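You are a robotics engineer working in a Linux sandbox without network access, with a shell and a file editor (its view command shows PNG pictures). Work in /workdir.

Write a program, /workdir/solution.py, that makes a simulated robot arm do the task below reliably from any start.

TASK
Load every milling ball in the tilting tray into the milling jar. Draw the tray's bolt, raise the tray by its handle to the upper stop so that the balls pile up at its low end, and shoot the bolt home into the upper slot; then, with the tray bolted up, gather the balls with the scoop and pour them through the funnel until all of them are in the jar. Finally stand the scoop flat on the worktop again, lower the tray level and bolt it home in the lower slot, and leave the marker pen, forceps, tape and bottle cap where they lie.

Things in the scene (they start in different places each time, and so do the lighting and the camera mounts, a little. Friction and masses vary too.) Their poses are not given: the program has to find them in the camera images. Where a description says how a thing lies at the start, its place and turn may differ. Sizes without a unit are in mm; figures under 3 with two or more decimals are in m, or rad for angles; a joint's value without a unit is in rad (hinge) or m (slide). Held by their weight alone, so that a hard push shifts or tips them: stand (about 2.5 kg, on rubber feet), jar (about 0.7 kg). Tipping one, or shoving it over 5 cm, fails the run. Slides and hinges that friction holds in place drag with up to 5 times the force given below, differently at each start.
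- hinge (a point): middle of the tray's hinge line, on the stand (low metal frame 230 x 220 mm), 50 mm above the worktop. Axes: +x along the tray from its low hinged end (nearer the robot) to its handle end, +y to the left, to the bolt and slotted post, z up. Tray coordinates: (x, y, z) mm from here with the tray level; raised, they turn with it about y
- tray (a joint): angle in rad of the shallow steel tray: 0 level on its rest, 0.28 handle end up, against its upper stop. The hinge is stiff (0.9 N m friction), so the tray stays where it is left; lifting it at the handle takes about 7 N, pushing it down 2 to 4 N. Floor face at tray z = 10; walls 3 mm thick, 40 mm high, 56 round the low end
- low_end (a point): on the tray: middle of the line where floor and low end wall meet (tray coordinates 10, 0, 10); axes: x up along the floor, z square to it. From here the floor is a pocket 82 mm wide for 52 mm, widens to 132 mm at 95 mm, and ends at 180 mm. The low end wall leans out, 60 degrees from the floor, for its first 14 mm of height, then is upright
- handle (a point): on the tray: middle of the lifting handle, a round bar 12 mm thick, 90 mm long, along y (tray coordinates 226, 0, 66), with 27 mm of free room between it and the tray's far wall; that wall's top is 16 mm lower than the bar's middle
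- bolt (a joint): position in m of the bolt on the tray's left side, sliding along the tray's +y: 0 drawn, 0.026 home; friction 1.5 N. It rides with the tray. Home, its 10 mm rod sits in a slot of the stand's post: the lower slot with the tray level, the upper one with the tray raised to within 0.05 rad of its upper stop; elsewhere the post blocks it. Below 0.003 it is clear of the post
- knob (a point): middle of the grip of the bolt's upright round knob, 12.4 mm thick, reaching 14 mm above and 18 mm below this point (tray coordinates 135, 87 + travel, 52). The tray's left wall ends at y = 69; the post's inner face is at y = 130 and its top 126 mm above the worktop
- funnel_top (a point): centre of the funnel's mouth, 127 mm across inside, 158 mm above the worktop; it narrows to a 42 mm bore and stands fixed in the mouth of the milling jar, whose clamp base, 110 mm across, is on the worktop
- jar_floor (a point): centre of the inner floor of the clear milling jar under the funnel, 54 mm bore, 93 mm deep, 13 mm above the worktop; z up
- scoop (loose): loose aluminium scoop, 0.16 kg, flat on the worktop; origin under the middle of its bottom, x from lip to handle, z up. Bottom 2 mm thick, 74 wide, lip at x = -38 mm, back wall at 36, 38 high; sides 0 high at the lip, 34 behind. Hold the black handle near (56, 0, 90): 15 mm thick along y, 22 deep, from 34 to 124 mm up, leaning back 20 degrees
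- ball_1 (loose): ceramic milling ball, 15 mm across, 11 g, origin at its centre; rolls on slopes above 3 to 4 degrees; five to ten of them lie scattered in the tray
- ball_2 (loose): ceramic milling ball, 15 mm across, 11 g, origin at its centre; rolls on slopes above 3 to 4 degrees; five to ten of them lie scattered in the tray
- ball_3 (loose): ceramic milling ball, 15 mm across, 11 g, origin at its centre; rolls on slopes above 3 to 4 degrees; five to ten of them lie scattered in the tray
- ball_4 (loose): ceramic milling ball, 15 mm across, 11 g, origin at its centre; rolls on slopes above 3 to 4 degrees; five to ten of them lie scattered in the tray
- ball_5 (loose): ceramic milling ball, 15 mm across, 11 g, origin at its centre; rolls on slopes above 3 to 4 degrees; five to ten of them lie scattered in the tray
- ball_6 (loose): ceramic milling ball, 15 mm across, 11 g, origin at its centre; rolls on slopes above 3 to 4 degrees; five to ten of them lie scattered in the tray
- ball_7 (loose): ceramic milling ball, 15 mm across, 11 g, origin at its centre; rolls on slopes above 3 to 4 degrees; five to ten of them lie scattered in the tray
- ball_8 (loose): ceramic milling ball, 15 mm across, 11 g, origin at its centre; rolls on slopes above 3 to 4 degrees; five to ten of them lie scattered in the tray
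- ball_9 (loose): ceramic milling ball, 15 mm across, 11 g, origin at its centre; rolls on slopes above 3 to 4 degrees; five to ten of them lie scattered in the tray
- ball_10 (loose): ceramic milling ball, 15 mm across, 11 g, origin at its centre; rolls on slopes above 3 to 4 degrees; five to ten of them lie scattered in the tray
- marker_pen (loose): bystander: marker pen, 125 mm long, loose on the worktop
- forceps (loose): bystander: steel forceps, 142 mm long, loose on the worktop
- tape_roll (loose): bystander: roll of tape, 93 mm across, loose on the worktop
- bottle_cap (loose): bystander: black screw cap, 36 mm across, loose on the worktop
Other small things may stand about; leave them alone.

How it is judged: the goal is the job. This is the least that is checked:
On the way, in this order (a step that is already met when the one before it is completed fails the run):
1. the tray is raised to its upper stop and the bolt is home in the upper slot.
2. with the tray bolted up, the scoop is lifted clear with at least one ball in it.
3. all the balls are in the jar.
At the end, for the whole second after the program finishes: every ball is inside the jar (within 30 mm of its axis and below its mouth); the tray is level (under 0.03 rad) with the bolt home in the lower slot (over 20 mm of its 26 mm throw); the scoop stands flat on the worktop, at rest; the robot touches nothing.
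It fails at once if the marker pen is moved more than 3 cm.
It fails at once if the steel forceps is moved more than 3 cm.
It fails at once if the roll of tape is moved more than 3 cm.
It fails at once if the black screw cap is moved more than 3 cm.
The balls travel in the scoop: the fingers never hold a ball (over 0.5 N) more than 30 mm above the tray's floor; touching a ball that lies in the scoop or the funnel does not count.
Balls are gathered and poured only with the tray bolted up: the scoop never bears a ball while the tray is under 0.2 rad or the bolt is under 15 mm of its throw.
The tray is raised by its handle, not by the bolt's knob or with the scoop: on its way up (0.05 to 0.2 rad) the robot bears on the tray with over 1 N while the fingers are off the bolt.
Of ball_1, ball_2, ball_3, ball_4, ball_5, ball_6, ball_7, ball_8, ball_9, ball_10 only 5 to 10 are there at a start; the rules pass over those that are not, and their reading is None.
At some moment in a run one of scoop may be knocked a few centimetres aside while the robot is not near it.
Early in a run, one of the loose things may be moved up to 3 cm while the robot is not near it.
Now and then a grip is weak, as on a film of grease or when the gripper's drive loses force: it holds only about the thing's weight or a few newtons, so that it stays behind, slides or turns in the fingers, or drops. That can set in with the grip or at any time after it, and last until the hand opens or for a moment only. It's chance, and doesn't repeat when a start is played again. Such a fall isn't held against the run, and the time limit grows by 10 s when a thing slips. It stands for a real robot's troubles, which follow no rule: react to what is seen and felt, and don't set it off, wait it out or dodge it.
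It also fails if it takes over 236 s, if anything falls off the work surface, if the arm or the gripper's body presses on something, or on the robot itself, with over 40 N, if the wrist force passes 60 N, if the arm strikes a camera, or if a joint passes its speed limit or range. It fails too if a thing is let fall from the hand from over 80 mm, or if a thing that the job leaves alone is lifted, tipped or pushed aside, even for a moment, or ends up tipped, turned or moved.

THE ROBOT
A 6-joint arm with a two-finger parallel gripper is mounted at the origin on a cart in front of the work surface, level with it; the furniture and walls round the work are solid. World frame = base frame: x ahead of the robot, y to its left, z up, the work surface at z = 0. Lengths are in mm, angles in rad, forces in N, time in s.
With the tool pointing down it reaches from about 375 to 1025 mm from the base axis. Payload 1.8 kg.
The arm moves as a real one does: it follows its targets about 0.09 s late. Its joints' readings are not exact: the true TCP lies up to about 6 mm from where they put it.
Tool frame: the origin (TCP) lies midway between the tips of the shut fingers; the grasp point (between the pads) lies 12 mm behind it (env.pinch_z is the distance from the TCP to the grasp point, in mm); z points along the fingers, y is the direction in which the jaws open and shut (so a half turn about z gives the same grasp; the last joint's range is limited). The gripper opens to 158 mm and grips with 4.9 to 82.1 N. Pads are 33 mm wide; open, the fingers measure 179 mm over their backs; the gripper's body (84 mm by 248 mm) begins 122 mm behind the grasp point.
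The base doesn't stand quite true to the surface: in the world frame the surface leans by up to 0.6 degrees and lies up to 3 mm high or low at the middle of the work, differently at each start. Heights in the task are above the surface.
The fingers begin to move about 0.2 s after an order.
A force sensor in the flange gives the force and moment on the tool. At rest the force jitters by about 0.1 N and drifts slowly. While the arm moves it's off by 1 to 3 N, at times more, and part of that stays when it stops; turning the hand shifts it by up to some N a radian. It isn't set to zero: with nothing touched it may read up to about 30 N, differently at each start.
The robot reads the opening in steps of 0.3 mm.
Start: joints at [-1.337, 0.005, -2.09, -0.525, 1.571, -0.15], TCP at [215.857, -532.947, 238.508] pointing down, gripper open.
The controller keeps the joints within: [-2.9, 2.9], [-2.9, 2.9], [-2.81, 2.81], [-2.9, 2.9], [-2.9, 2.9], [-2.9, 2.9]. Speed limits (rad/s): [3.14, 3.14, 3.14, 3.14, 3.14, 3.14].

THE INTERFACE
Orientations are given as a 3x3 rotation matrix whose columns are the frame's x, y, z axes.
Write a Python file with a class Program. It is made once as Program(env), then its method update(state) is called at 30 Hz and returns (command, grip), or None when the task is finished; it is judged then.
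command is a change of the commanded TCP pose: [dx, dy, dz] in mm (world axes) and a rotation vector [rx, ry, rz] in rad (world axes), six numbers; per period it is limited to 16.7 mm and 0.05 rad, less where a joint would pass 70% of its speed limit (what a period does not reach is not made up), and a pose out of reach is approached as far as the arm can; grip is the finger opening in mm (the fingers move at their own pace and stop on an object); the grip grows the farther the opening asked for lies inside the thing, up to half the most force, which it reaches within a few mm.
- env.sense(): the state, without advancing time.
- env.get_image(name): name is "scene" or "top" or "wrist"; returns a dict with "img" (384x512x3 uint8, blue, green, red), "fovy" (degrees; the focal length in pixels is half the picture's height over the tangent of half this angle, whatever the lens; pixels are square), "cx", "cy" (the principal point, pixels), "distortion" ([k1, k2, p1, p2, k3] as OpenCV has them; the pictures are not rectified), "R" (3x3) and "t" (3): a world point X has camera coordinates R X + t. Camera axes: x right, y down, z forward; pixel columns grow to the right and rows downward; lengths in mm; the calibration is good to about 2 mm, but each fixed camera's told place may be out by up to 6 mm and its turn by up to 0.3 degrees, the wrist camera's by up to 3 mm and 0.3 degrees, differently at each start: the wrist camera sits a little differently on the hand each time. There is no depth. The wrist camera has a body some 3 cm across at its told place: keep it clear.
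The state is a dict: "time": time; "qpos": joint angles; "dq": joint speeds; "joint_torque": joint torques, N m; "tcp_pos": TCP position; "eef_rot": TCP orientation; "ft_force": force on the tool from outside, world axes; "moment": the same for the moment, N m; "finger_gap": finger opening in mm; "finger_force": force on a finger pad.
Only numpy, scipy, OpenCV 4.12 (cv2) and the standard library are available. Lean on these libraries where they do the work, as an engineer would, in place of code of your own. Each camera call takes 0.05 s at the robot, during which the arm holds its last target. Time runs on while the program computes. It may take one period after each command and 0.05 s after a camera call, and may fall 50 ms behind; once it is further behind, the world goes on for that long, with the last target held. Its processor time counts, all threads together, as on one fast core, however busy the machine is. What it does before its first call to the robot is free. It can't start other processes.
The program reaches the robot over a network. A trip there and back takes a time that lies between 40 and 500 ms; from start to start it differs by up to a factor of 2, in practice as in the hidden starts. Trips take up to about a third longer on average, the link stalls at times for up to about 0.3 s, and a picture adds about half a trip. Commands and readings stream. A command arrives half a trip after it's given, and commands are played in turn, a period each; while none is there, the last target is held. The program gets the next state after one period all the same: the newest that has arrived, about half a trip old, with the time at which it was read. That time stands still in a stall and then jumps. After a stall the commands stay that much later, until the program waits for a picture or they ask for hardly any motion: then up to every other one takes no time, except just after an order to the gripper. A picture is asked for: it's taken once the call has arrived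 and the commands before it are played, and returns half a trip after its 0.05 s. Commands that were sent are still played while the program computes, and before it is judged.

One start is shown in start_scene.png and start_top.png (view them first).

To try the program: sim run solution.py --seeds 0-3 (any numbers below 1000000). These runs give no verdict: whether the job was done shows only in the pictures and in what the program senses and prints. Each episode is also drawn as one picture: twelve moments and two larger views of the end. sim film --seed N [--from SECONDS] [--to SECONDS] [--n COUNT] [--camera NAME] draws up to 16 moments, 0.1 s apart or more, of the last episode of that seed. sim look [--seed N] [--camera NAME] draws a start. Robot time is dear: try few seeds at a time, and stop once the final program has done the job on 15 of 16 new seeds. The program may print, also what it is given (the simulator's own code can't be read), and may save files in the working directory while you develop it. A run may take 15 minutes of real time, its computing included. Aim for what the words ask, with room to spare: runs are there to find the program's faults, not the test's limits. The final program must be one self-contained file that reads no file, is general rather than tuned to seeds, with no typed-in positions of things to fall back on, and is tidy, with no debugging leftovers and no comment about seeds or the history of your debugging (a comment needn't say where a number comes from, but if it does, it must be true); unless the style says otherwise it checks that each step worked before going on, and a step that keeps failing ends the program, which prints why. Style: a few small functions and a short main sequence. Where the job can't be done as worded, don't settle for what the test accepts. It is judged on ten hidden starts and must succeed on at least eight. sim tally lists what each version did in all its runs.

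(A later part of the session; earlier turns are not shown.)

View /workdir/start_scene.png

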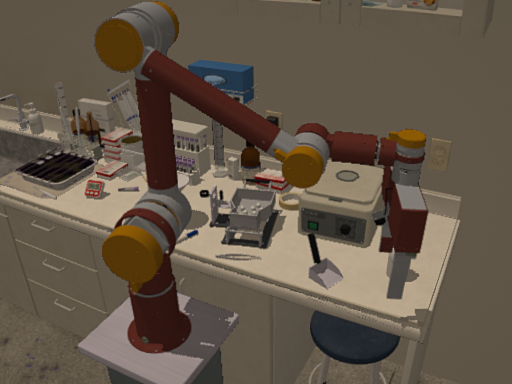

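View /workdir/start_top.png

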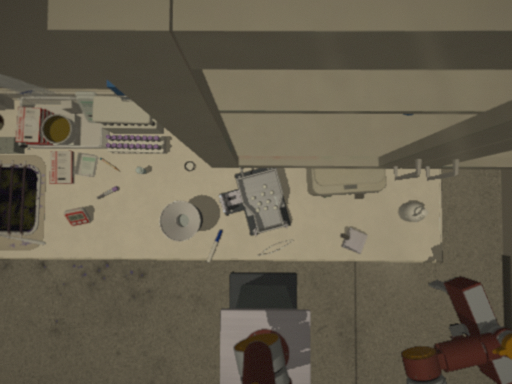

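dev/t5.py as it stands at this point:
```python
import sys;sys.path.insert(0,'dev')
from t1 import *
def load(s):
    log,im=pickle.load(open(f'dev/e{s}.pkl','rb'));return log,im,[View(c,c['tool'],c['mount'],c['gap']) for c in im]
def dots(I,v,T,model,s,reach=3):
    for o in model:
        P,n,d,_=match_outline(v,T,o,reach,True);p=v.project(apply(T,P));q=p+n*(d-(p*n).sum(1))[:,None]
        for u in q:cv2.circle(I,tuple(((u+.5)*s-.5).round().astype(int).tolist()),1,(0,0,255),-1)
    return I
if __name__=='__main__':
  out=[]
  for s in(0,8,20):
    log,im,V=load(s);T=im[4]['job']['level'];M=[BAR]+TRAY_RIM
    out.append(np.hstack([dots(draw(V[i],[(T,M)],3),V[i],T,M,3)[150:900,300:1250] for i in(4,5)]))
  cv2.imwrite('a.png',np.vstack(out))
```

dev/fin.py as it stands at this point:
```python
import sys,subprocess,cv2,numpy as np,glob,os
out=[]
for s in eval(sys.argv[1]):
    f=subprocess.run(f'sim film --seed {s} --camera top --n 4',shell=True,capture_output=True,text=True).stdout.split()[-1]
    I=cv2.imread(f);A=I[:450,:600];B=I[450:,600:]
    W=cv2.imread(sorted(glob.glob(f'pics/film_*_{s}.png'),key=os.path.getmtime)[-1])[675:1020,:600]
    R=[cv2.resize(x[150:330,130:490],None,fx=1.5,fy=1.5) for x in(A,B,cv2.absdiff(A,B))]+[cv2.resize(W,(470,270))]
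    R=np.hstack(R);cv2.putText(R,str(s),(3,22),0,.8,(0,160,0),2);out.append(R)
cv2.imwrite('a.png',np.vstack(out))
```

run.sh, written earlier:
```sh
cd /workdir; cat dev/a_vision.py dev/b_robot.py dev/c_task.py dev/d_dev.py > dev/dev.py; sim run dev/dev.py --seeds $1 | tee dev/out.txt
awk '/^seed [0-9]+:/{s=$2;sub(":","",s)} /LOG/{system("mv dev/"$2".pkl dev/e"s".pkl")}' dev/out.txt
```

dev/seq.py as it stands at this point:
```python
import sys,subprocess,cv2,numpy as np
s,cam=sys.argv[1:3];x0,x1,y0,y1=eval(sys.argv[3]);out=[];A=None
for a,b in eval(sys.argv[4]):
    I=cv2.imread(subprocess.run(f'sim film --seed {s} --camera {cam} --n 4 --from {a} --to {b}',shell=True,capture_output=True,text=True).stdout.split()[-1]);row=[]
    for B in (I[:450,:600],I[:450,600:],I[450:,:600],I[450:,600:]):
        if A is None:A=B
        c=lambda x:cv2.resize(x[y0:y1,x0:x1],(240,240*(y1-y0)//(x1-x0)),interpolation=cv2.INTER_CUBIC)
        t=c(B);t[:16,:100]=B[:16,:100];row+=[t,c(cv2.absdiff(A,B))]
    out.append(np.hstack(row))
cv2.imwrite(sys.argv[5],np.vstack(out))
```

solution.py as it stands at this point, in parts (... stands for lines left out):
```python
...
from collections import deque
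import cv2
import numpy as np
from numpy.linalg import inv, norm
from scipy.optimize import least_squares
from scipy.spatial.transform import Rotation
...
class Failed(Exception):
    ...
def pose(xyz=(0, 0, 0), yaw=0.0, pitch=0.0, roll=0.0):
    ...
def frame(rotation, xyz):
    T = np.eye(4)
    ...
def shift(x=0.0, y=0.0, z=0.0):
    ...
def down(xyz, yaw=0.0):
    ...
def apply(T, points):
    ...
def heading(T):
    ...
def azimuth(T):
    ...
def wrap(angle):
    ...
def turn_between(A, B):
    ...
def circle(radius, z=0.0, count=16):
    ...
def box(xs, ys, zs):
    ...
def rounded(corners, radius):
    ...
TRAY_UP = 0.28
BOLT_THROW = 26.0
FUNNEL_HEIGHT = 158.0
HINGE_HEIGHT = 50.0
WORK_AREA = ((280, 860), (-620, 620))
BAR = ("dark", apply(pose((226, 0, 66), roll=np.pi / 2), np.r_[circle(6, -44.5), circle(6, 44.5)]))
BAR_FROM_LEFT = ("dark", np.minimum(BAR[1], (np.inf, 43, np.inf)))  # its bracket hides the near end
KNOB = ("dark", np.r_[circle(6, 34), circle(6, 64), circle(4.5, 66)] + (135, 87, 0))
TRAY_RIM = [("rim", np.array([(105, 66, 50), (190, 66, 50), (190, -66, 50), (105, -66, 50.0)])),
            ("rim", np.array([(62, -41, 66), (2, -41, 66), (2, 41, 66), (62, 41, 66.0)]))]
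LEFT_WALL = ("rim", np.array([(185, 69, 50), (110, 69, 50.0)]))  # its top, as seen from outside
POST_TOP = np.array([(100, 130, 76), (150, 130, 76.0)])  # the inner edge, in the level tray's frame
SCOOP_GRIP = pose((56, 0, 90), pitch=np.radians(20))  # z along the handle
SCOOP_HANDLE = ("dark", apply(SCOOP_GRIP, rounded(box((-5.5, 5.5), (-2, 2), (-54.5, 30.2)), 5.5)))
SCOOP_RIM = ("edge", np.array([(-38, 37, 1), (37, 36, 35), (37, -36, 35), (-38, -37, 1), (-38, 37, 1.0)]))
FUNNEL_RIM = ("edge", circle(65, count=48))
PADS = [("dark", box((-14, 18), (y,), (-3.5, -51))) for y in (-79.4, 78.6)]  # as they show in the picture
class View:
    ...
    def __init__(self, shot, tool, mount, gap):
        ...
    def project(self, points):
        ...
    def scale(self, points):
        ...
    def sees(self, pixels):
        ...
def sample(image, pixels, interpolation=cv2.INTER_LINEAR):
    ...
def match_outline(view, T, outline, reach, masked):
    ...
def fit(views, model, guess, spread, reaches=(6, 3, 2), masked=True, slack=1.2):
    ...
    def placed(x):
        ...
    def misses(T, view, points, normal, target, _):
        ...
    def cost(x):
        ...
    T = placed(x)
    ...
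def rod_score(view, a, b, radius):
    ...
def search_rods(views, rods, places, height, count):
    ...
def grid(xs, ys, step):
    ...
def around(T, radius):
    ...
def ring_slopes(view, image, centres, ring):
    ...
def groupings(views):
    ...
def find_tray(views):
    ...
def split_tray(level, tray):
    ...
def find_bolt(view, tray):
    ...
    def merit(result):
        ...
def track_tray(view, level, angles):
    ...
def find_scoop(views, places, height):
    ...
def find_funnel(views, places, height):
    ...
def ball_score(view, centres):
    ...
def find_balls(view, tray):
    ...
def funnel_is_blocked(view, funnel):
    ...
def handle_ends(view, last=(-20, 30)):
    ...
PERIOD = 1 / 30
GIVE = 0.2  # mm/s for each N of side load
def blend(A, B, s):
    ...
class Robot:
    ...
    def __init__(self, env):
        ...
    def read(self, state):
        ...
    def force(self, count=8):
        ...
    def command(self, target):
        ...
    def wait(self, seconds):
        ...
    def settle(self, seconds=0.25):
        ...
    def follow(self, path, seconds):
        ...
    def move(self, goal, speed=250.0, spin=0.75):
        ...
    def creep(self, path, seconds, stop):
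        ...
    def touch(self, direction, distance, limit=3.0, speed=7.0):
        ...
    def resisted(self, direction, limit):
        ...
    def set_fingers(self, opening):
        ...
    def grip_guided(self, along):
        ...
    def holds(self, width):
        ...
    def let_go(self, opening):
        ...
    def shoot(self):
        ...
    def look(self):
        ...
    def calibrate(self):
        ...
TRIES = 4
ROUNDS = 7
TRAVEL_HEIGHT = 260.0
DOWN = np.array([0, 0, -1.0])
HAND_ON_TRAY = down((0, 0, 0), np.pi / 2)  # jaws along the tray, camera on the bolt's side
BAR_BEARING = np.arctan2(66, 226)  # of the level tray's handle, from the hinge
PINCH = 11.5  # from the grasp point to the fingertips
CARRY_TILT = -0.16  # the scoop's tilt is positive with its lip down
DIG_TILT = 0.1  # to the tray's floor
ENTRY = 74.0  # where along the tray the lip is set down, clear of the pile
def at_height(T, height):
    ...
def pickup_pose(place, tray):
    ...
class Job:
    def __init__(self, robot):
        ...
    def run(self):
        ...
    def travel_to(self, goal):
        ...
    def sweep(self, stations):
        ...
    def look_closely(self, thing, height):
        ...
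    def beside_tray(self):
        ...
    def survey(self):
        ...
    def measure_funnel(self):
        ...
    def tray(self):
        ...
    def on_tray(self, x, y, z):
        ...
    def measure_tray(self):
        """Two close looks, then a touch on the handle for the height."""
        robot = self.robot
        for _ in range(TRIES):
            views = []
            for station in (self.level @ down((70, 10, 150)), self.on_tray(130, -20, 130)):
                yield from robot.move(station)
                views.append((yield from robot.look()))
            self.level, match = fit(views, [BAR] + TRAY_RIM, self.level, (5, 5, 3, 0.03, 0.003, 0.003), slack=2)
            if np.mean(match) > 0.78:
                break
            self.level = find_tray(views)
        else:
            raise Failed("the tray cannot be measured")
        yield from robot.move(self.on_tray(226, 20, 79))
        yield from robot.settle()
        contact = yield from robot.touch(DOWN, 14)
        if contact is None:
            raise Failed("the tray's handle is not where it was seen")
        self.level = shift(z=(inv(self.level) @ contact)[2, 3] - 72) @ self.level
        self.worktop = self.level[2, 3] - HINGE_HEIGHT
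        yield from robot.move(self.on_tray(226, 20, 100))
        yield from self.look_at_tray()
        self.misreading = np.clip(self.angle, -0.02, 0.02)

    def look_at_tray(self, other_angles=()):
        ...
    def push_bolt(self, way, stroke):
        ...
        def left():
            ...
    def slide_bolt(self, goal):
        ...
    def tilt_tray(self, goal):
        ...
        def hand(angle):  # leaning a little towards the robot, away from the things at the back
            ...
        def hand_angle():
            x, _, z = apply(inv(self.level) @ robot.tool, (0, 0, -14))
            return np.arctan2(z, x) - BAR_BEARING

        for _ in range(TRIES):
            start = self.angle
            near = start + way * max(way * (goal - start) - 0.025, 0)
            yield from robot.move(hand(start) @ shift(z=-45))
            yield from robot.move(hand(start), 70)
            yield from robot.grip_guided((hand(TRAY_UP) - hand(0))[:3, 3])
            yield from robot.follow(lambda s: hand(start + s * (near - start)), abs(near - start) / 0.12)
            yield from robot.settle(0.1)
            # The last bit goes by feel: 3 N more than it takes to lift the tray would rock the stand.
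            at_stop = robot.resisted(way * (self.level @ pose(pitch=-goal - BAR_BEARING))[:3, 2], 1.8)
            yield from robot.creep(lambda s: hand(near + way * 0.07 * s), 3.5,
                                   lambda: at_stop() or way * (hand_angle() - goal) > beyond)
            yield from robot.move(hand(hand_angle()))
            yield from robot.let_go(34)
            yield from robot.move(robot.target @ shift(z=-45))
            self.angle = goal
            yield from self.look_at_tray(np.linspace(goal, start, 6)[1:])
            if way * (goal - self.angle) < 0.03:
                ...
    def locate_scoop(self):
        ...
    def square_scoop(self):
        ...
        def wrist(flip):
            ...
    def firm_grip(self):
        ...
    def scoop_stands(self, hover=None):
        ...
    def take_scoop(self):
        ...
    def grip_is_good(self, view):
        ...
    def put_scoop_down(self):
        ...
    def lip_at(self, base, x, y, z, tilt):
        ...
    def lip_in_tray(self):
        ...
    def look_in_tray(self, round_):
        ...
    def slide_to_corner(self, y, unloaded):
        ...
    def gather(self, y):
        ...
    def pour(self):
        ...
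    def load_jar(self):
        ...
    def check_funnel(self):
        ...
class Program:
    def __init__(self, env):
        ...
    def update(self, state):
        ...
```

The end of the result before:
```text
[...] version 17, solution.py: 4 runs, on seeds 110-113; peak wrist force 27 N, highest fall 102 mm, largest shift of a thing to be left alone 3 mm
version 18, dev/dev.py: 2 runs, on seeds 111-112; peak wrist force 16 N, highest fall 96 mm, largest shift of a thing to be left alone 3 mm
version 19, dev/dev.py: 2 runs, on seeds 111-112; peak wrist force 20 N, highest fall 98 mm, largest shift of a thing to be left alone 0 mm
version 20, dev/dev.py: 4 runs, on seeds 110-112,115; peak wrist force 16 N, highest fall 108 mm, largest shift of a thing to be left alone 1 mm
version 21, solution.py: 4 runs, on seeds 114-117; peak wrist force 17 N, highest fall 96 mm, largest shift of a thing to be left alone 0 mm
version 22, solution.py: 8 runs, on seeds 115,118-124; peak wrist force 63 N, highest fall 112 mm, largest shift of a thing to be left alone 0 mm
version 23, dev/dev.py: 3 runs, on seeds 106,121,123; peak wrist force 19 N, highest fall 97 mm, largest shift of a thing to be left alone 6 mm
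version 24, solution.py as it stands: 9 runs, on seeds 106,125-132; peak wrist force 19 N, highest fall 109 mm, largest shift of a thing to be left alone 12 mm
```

```bash
cd /workdir; timeout 150 sh dev/run.sh 128,132 >/dev/null; grep -v -e '^    funnel' -e LOG -e printed dev/out.txt | cut -c1-110 | head -60; timeout 30 python3 - <<'E'
import sys;sys.path.insert(0,'dev')
from t5 import *
log,im,V=load(128);M=[BAR]+TRAY_RIM
T,m=fit(V[5:7],M,im[5]['job']['level'],(5, 5, 3, 0.03, 0.003, 0.003),slack=2);print(T[:3,3],m)
A=np.hstack([dots(draw(V[i],[(T,M)],3),V[i],T,M,3)[100:900,350:1250] for i in(5,6)])
log,im,V=load(132);ids=[i for i,c in enumerate(im) if abs(c['gap']-34)<2];row=[]
for i in (ids[0],ids[2],ids[3]):
    j=im[i]['job'];L=j['level'];T=L@pose(pitch=-float(j['angle']))
    row.append(draw(V[i],[(T,[BAR_FROM_LEFT,LEFT_WALL]),(L,[('e',POST_TOP)])],3)[200:850,600:1200])
cv2.imwrite('a.png',np.vstack([A,np.hstack(row)]))
E
timeout 25 python3 dev/seq.py 130 top 195,275,235,300 '[(0,15),(25,52),(57,66),(68,77)]' b.png
```

View /workdir/a.png

View /workdir/b.png

```text
Traceback (most recent call last):
  File "<stdin>", line 3, in <module>
  File "/workdir/dev/t5.py", line 4, in load
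    log,im=pickle.load(open(f'dev/e{s}.pkl','rb'));return log,im,[View(c,c['tool'],c['mount'],c['gap']) for c in im]
                       ~~~~^^^^^^^^^^^^^^^^^^^^^^
FileNotFoundError: [Errno 2] No such file or directory: 'dev/e128.pkl'
```

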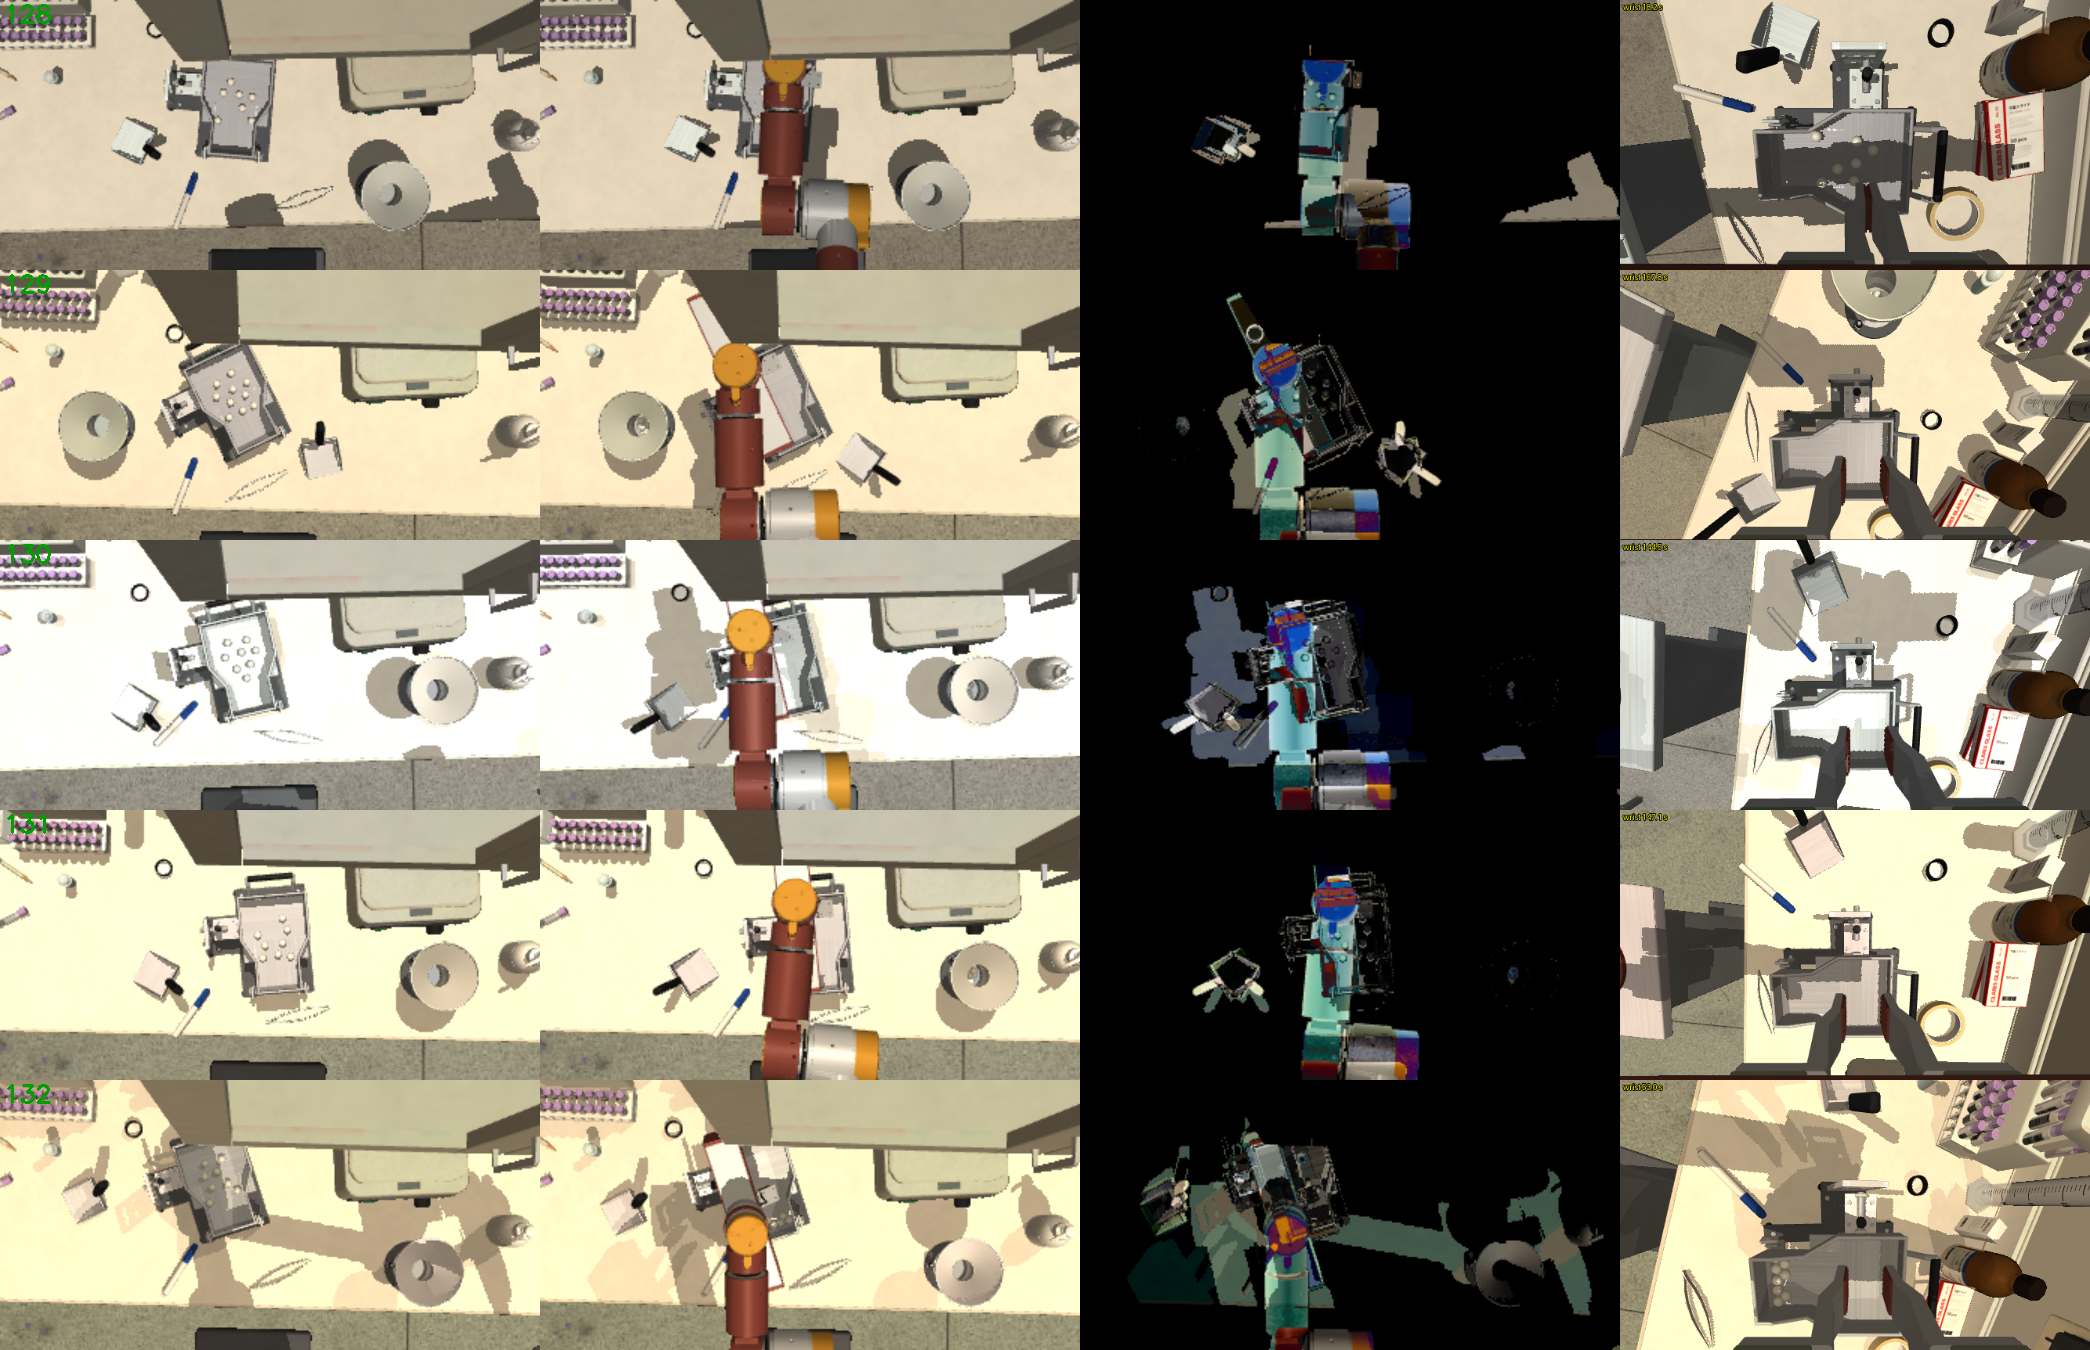

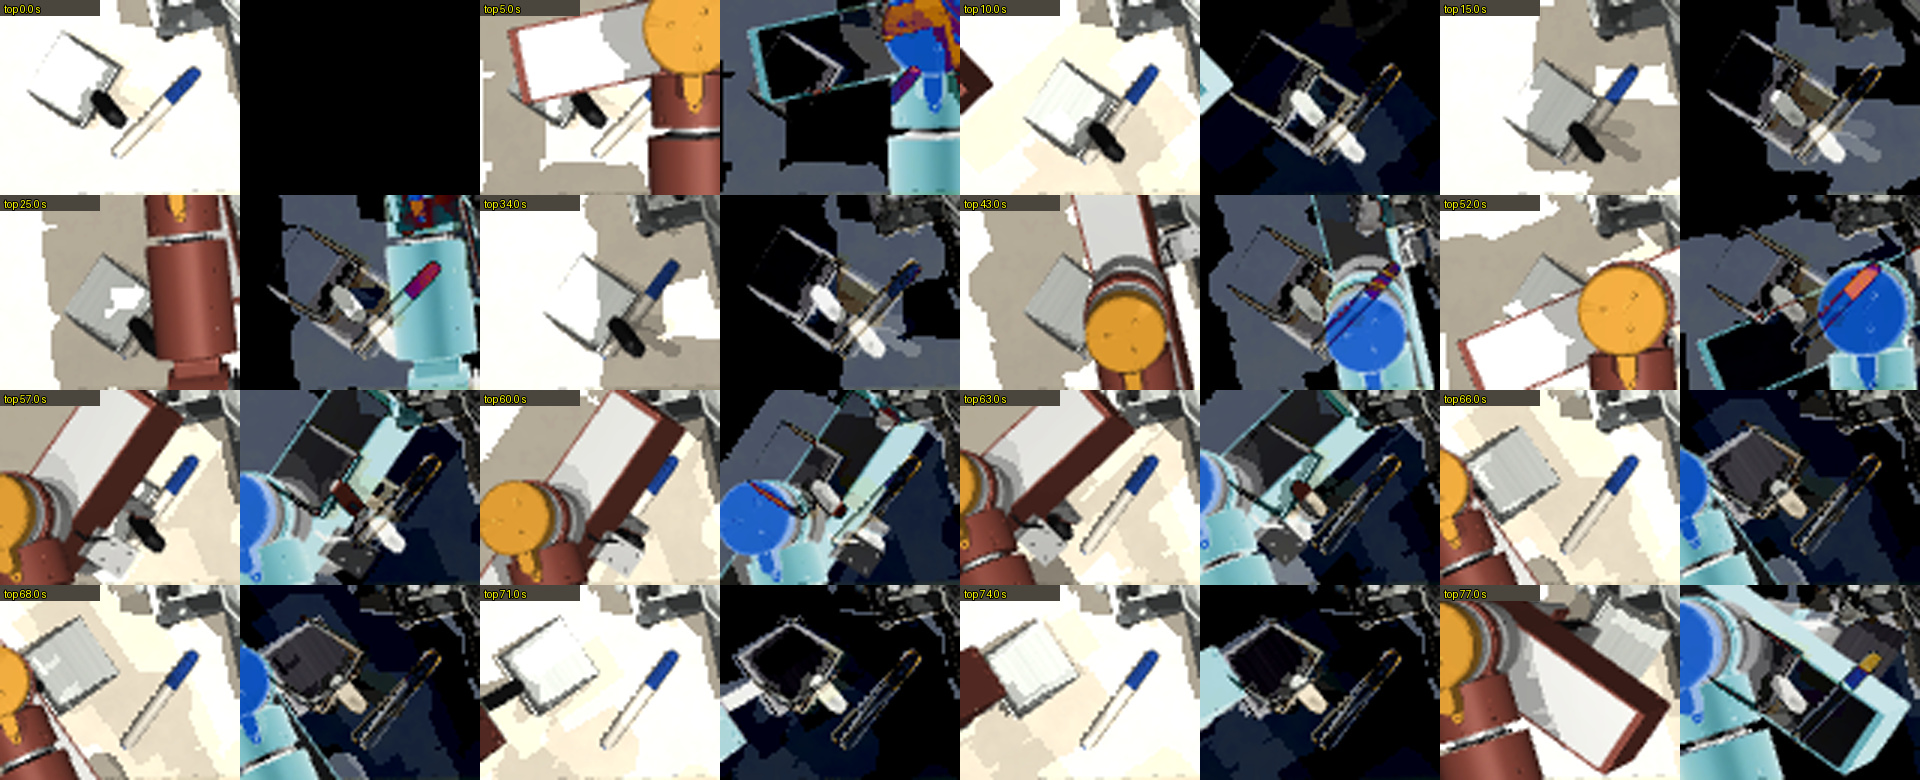

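```bash
cd /workdir; pgrep -af sim | head -4; ls -lt dev/*.pkl dev/out.txt | head -4; cut -c1-110 dev/out.txt | head -50; timeout 15 sim tally | tail -3 | cut -c1-150; nproc; uptime
```

```text
-rw-r--r-- 1 agent agent  9357833 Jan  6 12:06 dev/r127267.pkl
-rw-r--r-- 1 agent agent  9825302 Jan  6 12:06 dev/r27329.pkl
-rw-r--r-- 1 agent agent        0 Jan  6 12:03 dev/out.txt
-rw-r--r-- 1 agent agent 21245008 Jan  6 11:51 dev/e106.pkl
version 23, dev/dev.py: 3 runs, on seeds 106,121,123; peak wrist force 19 N, highest fall 97 mm, largest shift of a thing to be left alone 6 mm
version 24, solution.py as it stands: 9 runs, on seeds 106,125-132; peak wrist force 19 N, highest fall 109 mm, largest shift of a thing to be left al
version 25, dev/dev.py: 2 runs, on seeds 128,132; peak wrist force 18 N, highest fall 0 mm, largest shift of a thing to be left alone 0 mm
4
 12:06:51 up  3:49,  0 users,  load average: 1.55, 2.30, 2.66
```

```bash
cd /workdir; mv dev/r127267.pkl dev/e901.pkl; mv dev/r27329.pkl dev/e902.pkl; timeout 45 python3 - <<'E'
import sys;sys.path.insert(0,'dev')
from t5 import *
M=[BAR]+TRAY_RIM
for s in(901,902):
    log,im,V=load(s);print('==',s,len(im),round(log[-1][0]['time'],1),im[5]['job']['level'][:3,3])
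    T,m=fit(V[5:7],M,im[5]['job']['level'],(5, 5, 3, 0.03, 0.003, 0.003),slack=2);print('close',T[:3,3],np.round(m,2),np.mean(m))
    for i,c in enumerate(im):
        if abs(c['gap']-34)<2:
            j=c['job'];print(i,round(c['time'],1),'mis',j['misreading'],end=' ');track_tray(V[i],j['level'],[float(j['angle'])])
    if 'misreading' in im[-1]['job'] and log[-1][0]['time']>25:
        L=im[8]['job']['level'];k=0
        for st,tp,tr in log[::9]:
            if st['time']>25 and st['finger_gap']<13 and st['finger_force']>4 and k<42:
                x,_,z=apply(inv(L)@frame(st['eef_rot'],st['tcp_pos']),(0,0,-14));k+=1
                print('  %.1f %.3f'%(st['time'],np.arctan2(z,x)-np.arctan2(66,226)),np.round(np.array(st['ft_force'])@(L@pose(pitch=-.564))[:3,:3],1))
E
```

```text
== 901 14 56.7 [492.142  64.409  55.398]
close [491.258  63.18   57.33 ] [0.99 0.99 0.83] 0.9403573001251918
7 16.4 mis 0.0 track -0.03 [-1.907  0.719] travel 24.0 [1.   0.98 1.   1.  ]
8 23.9 mis -0.02 track -0.029 [-0.067  0.266] travel -0.4 [1.   0.98 1.   1.  ]
9 33.2 mis -0.02 track 0.237 [ 0.314 -1.528] travel 0.2 [1.   0.84 1.   1.  ]
10 39.5 mis -0.02 track 0.243 [ 0.032 -0.296] travel 0.0 [1.   0.87 1.   1.  ]
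11 45.6 mis -0.02 track 0.242 [ 0.059 -0.172] travel 0.1 [1.   0.84 1.   1.  ]
12 51.8 mis -0.02 track 0.245 [-0.121  0.55 ] travel 0.2 [1.   0.87 1.   1.  ]
  26.6 -0.030 [ 9.2 -6.8 -8.3]
  26.9 -0.030 [ 11.2  -7.8 -10.5]
  27.0 -0.030 [ 12.2  -8.3 -10.9]
  27.4 -0.014 [ 12.3 -10.8 -14.4]
  27.8 0.025 [ 10.4 -13.2 -14. ]
  28.1 0.080 [  9.6 -12.3 -13.5]
  28.3 0.131 [  8.9 -12.5 -12.2]
  28.7 0.197 [  8.7 -11.5 -12.6]
  29.0 0.227 [  8.6 -11.2 -12.5]
  29.3 0.240 [  8.1 -11.4 -12.8]
  29.6 0.242 [  7.4 -10.6 -12.7]
  29.9 0.248 [  7.6 -10.6 -12.5]
  30.1 0.255 [  5.5  -9.1 -16.7]
  30.5 0.256 [ -0.2  -4.8 -18.1]
  30.8 0.253 [ -4.1  -4.7 -18.3]
  31.1 0.256 [ -1.7  -5.9 -18.9]
  36.1 0.235 [ 7.1 -6.  -5.4]
  36.2 0.235 [ 5.9 -6.3 -9.4]
  36.7 0.248 [  8.5  -9.6 -16.3]
  37.0 0.248 [  8.5  -9.5 -16.1]
  37.3 0.248 [  8.8  -9.2 -16.7]
  42.0 0.241 [ 8.  -6.2 -6.2]
  42.3 0.241 [ 7.7 -6.2 -5.5]
  42.6 0.247 [  8.9  -9.2 -16.3]
  42.9 0.247 [  8.7  -9.  -16. ]
  43.2 0.247 [  9.5  -9.  -16.1]
  43.5 0.247 [  9.8  -8.8 -16.3]
  48.2 0.239 [ 6.7 -6.3 -6.1]
  48.5 0.242 [  7.3  -7.7 -13.3]
  48.8 0.246 [  8.3  -8.5 -16.5]
  49.1 0.246 [  8.6  -8.4 -16.7]
  49.4 0.246 [  8.7  -8.2 -16.3]
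== 902 15 55.7 [480.194  80.712  54.187]
close [478.761  81.279  54.975] [0.99 0.7  0.68] 0.7889813957127481
7 19.4 mis 0.0 track 0.007 [-0.4    0.699] travel 21.5 [0.8  0.96 0.56 1.  ]
8 26.3 mis 0.0073557590496386325 track 0.01 [-0.085  0.501] travel -0.1 [0.95 0.98 0.89 1.  ]
9 37.2 mis 0.0073557590496386325 track 0.291 [-0.144 -0.049] travel -1.1 [0.62 0.83 0.64 1.  ]
10 40.2 mis 0.0073557590496386325 track 0.292 [-0.348 -0.373] travel -0.1 [0.83 0.95 0.92 0.52]
11 47.6 mis 0.0073557590496386325 track 0.296 [-0.4    0.308] travel 24.8 [0.45 0.79 0.67 0.96]
12 48.8 mis 0.0073557590496386325 track 0.284 [-0.523  0.525] travel 25.3 [0.67 0.95 0.94 0.86]
  29.0 0.008 [ 3.   0.6 -4.4]
  29.3 0.009 [ 5.4  1.1 -6. ]
  29.6 0.020 [ 6.   1.9 -9.2]
  29.9 0.058 [ 5.4  3.2 -8.4]
  30.2 0.117 [ 4.2  5.8 -9.2]
  30.5 0.179 [ 4.1  6.  -8. ]
  30.8 0.222 [ 4.2  5.  -7.7]
  31.1 0.241 [ 3.7  5.  -7.7]
  31.4 0.244 [ 3.6  5.1 -7.7]
  31.7 0.245 [ 3.2  4.9 -7.8]
  32.0 0.251 [ 2.6  4.3 -7.8]
  32.3 0.257 [ 3.1  3.7 -7.4]
  32.6 0.262 [ 3.2  4.2 -7.4]
  32.9 0.268 [ 2.4  4.1 -7.2]
  33.2 0.274 [ 1.8  3.8 -7.6]
  33.5 0.279 [ 2.3  3.9 -7.2]
  33.8 0.285 [ 1.   3.6 -7.1]
  34.1 0.294 [ -2.1  -0.6 -11. ]
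  34.4 0.289 [-7.1 -4.4 -3.2]
  34.7 0.289 [-7.  -4.3 -3.8]
  42.6 0.472 [ 2.7  2.2 -5.1]
  42.9 0.472 [ 3.1  1.9 -4.2]
  43.2 0.472 [ 1.1 -1.3 -5.3]
  43.5 0.475 [  0.4  -2.7 -12.2]
  43.8 0.475 [-0.4 -2.7 -8.2]
  44.1 0.474 [-2.  -2.5  3. ]
  44.4 0.472 [-2.2 -1.9  2.5]
  44.7 0.471 [-1.5 -1.9  3.2]
  45.0 0.470 [-0.4 -2.2  2.9]
  45.3 0.470 [ 0.2 -3.   2.4]
  45.6 0.470 [ 0.4 -2.8  2.5]
```

```bash
cd /workdir; python3 - <<'E'
s=open('solution.py').read()
for a,b in [("if np.mean(match) > 0.78:","if np.mean(match) > 0.7:"),
 ("np.clip(self.angle, -0.02, 0.02)","np.clip(self.angle, -0.035, 0.035)"),
 ("if way * (goal - self.angle) < 0.03:","if way * (goal - self.angle) < 0.03 + max(-way * self.misreading, 0):")]:
    assert s.count(a)==1,a; s=s.replace(a,b)
open('dev/cand.py','w').write(s)
E
diff solution.py dev/cand.py | grep -c '^>'; timeout 370 sim run dev/cand.py --seeds 128,132,133,134 | grep -v -e drawn -e printed; timeout 10 sim tally | tail -2 | cut -c1-170; timeout 40 python3 dev/fin.py 128,132,133,134
```

View /workdir/a.png

```text
3
seed 128: ran (148.79 s, 8.39 s of it while the program computed)
  peaks (forces smoothed over 0.04 s; joint_speed as a share of its limit): {'wrist_N': 15.4, 'joint_speed': 0.61}
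    Done: the tray is empty and bolted level, and the scoop is back on the worktop.
version 25, dev/dev.py: 2 runs, on seeds 128,132; peak wrist force 18 N, highest fall 0 mm, largest shift of a thing to be left alone 0 mm
version 26, dev/cand.py: 2 runs, on seeds 128,133; peak wrist force 17 N, highest fall 78 mm, largest shift of a thing to be left alone 0 mm
Traceback (most recent call last):
  File "/workdir/dev/fin.py", line 6, in <module>
    W=cv2.imread(sorted(glob.glob(f'pics/film_*_{s}.png'),key=os.path.getmtime)[-1])[675:1020,:600]
                 ~~~~~~~~~~~~~~~~~~~~~~~~~~~~~~~~~~~~~~~~~~~~~~~~~~~~~~~~~~~~~~^^^^
IndexError: list index out of range
```

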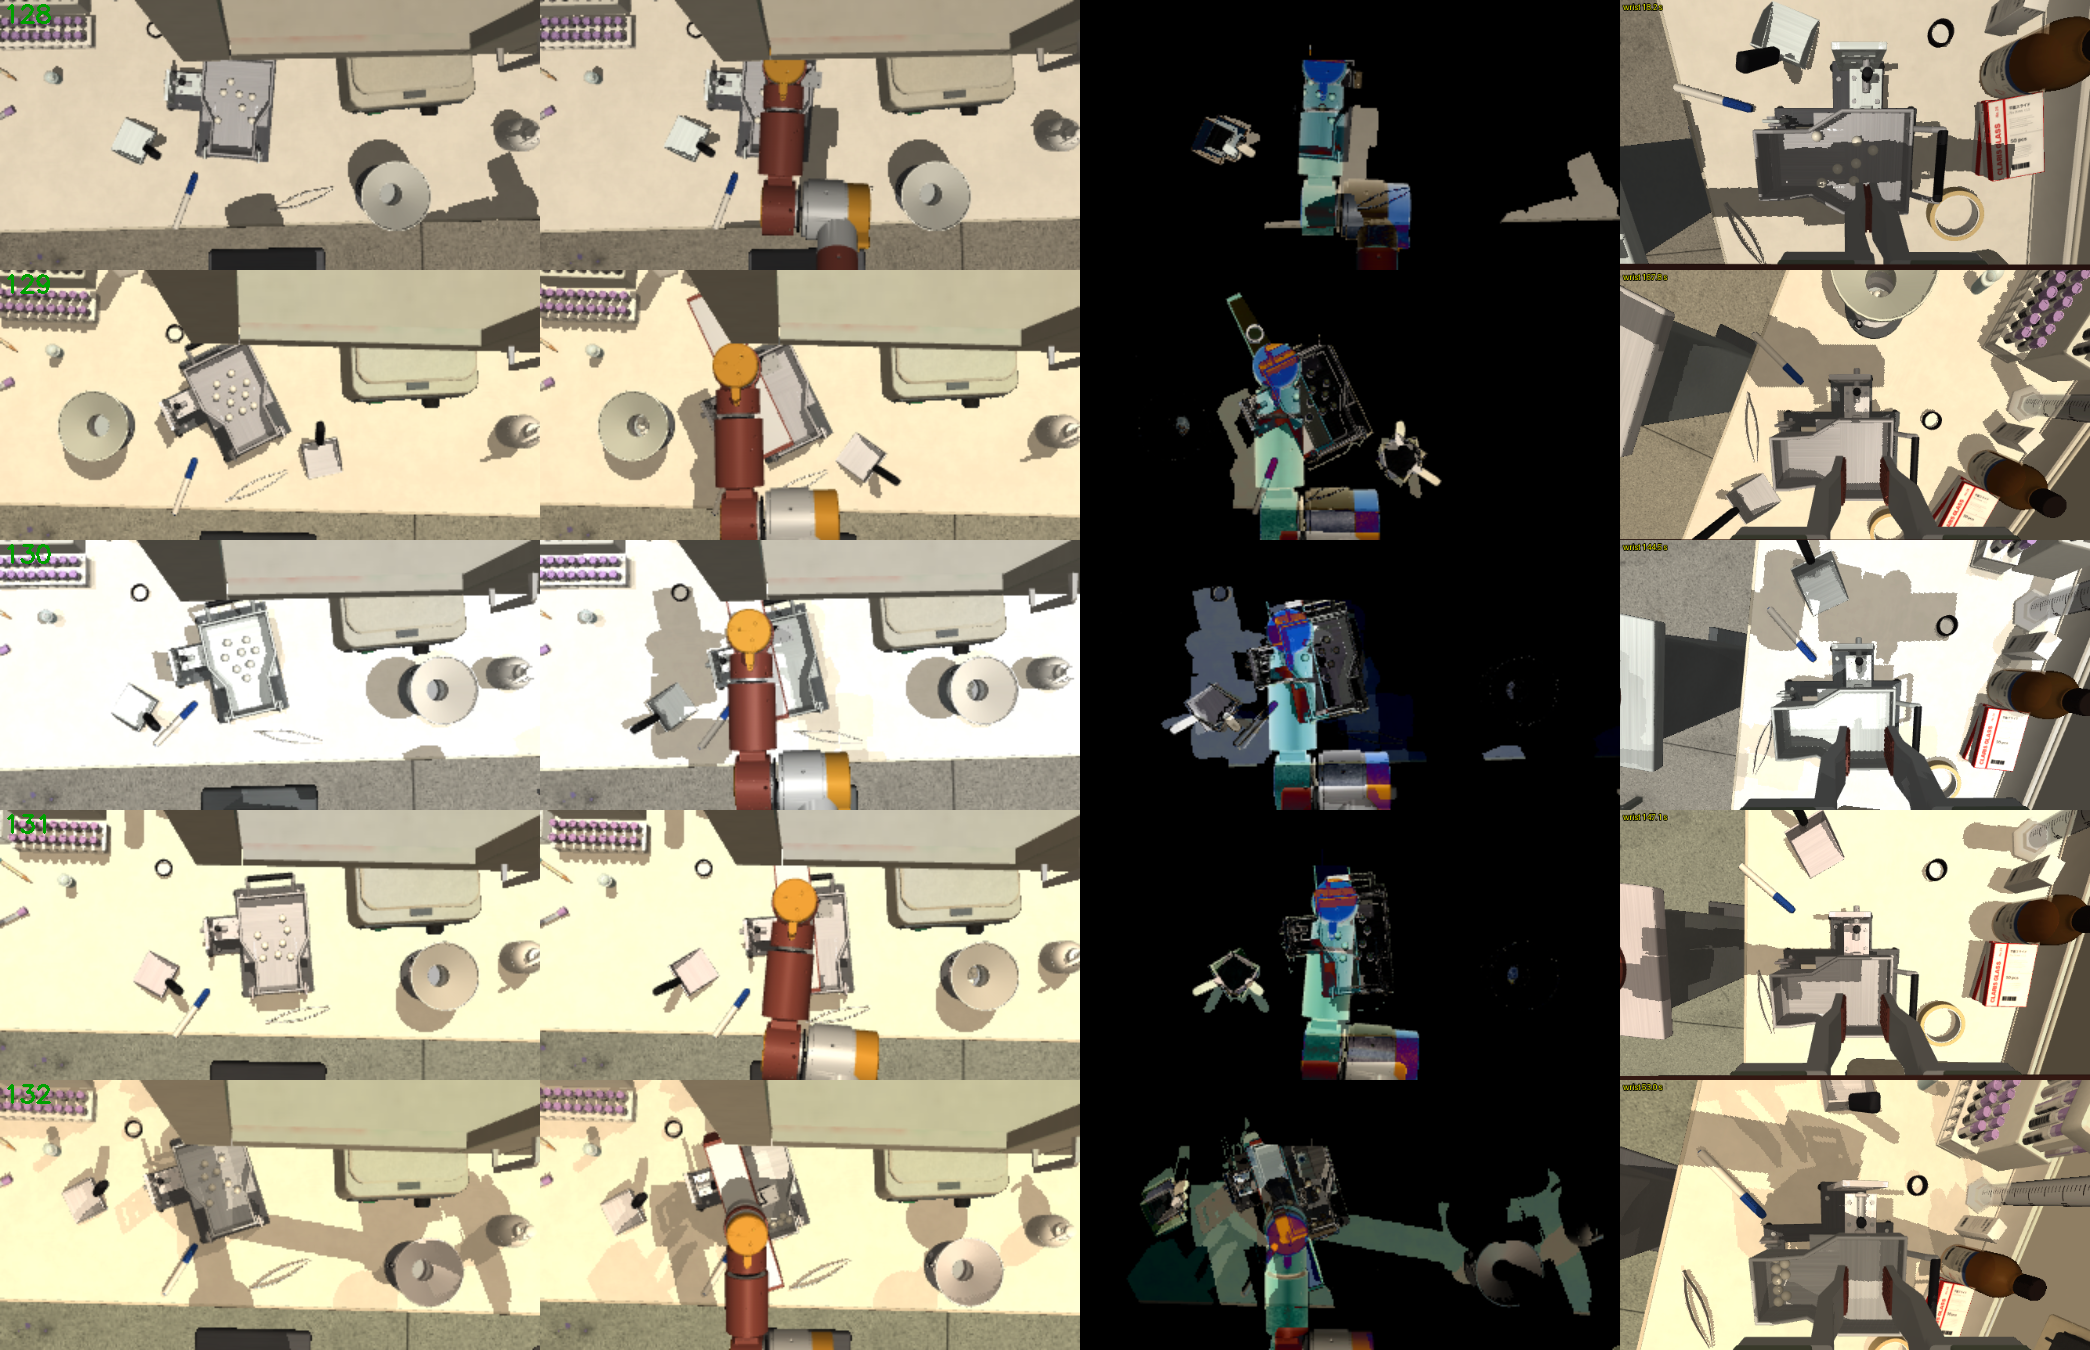

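```bash
cd /workdir; timeout 8 sim tally | tail -2 | cut -c1-170; timeout 50 python3 - <<'E'
import subprocess,cv2,numpy as np
out=[]
for s in (128,133,132,134):
    try:
        r=[]
        for cam in('top','wrist'):
            I=cv2.imread(subprocess.run(f'sim film --seed {s} --camera {cam} --n 4',shell=True,capture_output=True,text=True,timeout=12).stdout.split()[-1])
            B=I[450:,600:]
            if cam=='top':r+=[cv2.resize(x[150:330,130:490],(680,340)) for x in(I[:450,:600],B)]
            else:r.append(B[:340].copy())
        R=np.hstack(r);cv2.putText(R,str(s),(3,22),0,.8,(0,160,0),2);out.append(R);cv2.imwrite('c.png',np.vstack(out))
    except Exception as e:print(s,'none')
E
```

View /workdir/c.png

```text
version 25, dev/dev.py: 2 runs, on seeds 128,132; peak wrist force 18 N, highest fall 0 mm, largest shift of a thing to be left alone 0 mm
version 26, dev/cand.py: 4 runs, on seeds 128,132-134; peak wrist force 18 N, highest fall 78 mm, largest shift of a thing to be left alone 0 mm
```

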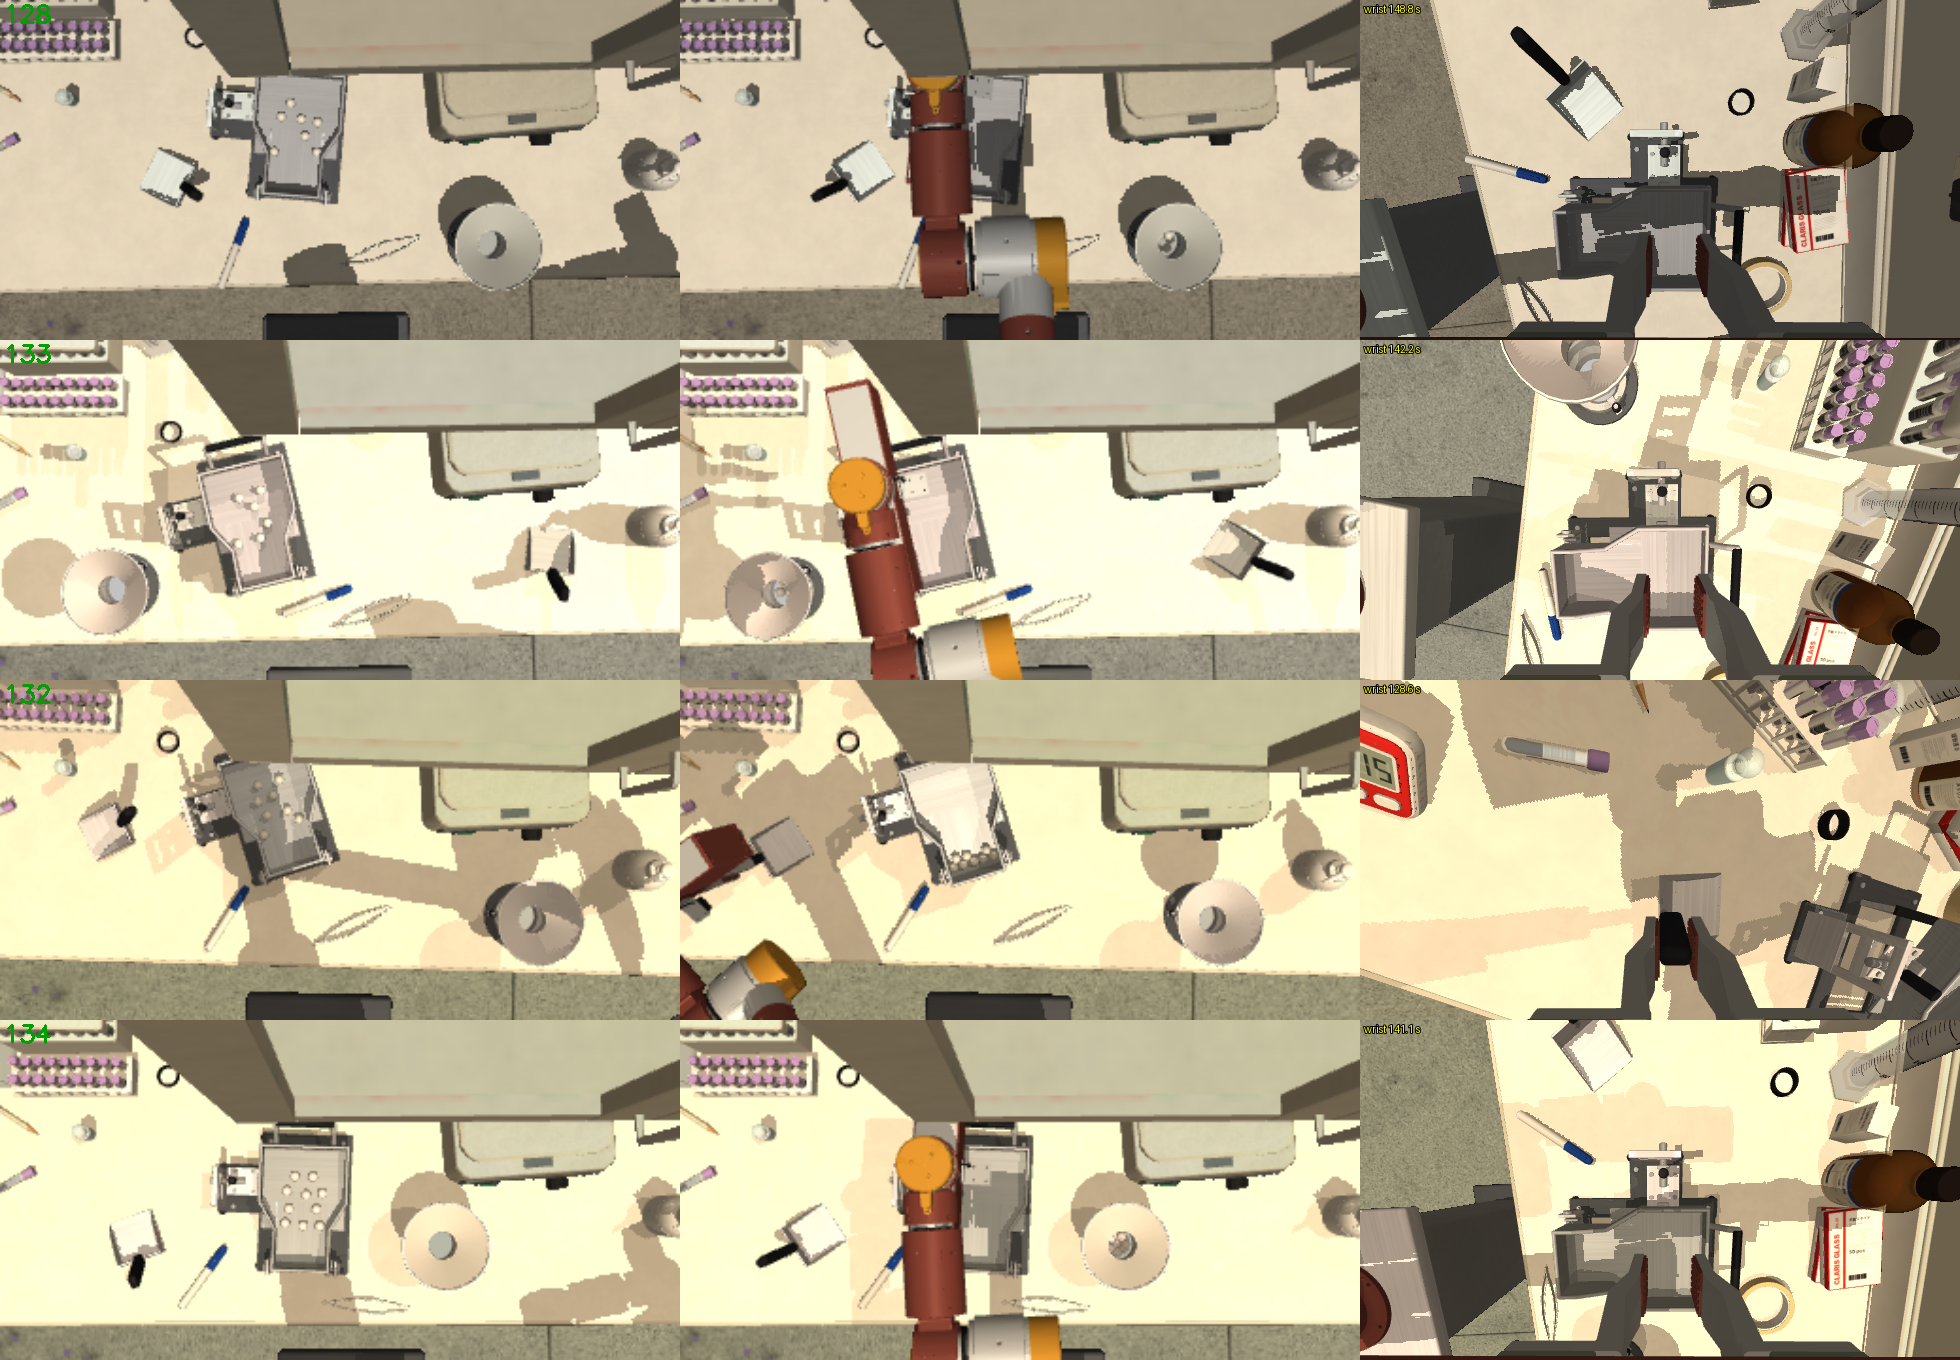

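```bash
cd /workdir; cp dev/cand.py solution.py; timeout 15 python3 -m pyflakes solution.py; timeout 15 python3 -c "import solution;print('imports ok')"; grep -n -i -e 'print(' -e seed -e '#D' -e 'open(' -e pickle solution.py; wc -l solution.py; timeout 10 sim tally | tail -1 | cut -c1-170
```

```text
imports ok
594:        print("Done: the tray is empty and bolted level, and the scoop is back on the worktop.")
1015:            print(f"Stopped: {why}.")
1016 solution.py
version 26, dev/cand.py as it stands: 4 runs, on seeds 128,132-134; peak wrist force 18 N, highest fall 78 mm, largest shift of a thing to be left alone 0 mm
```

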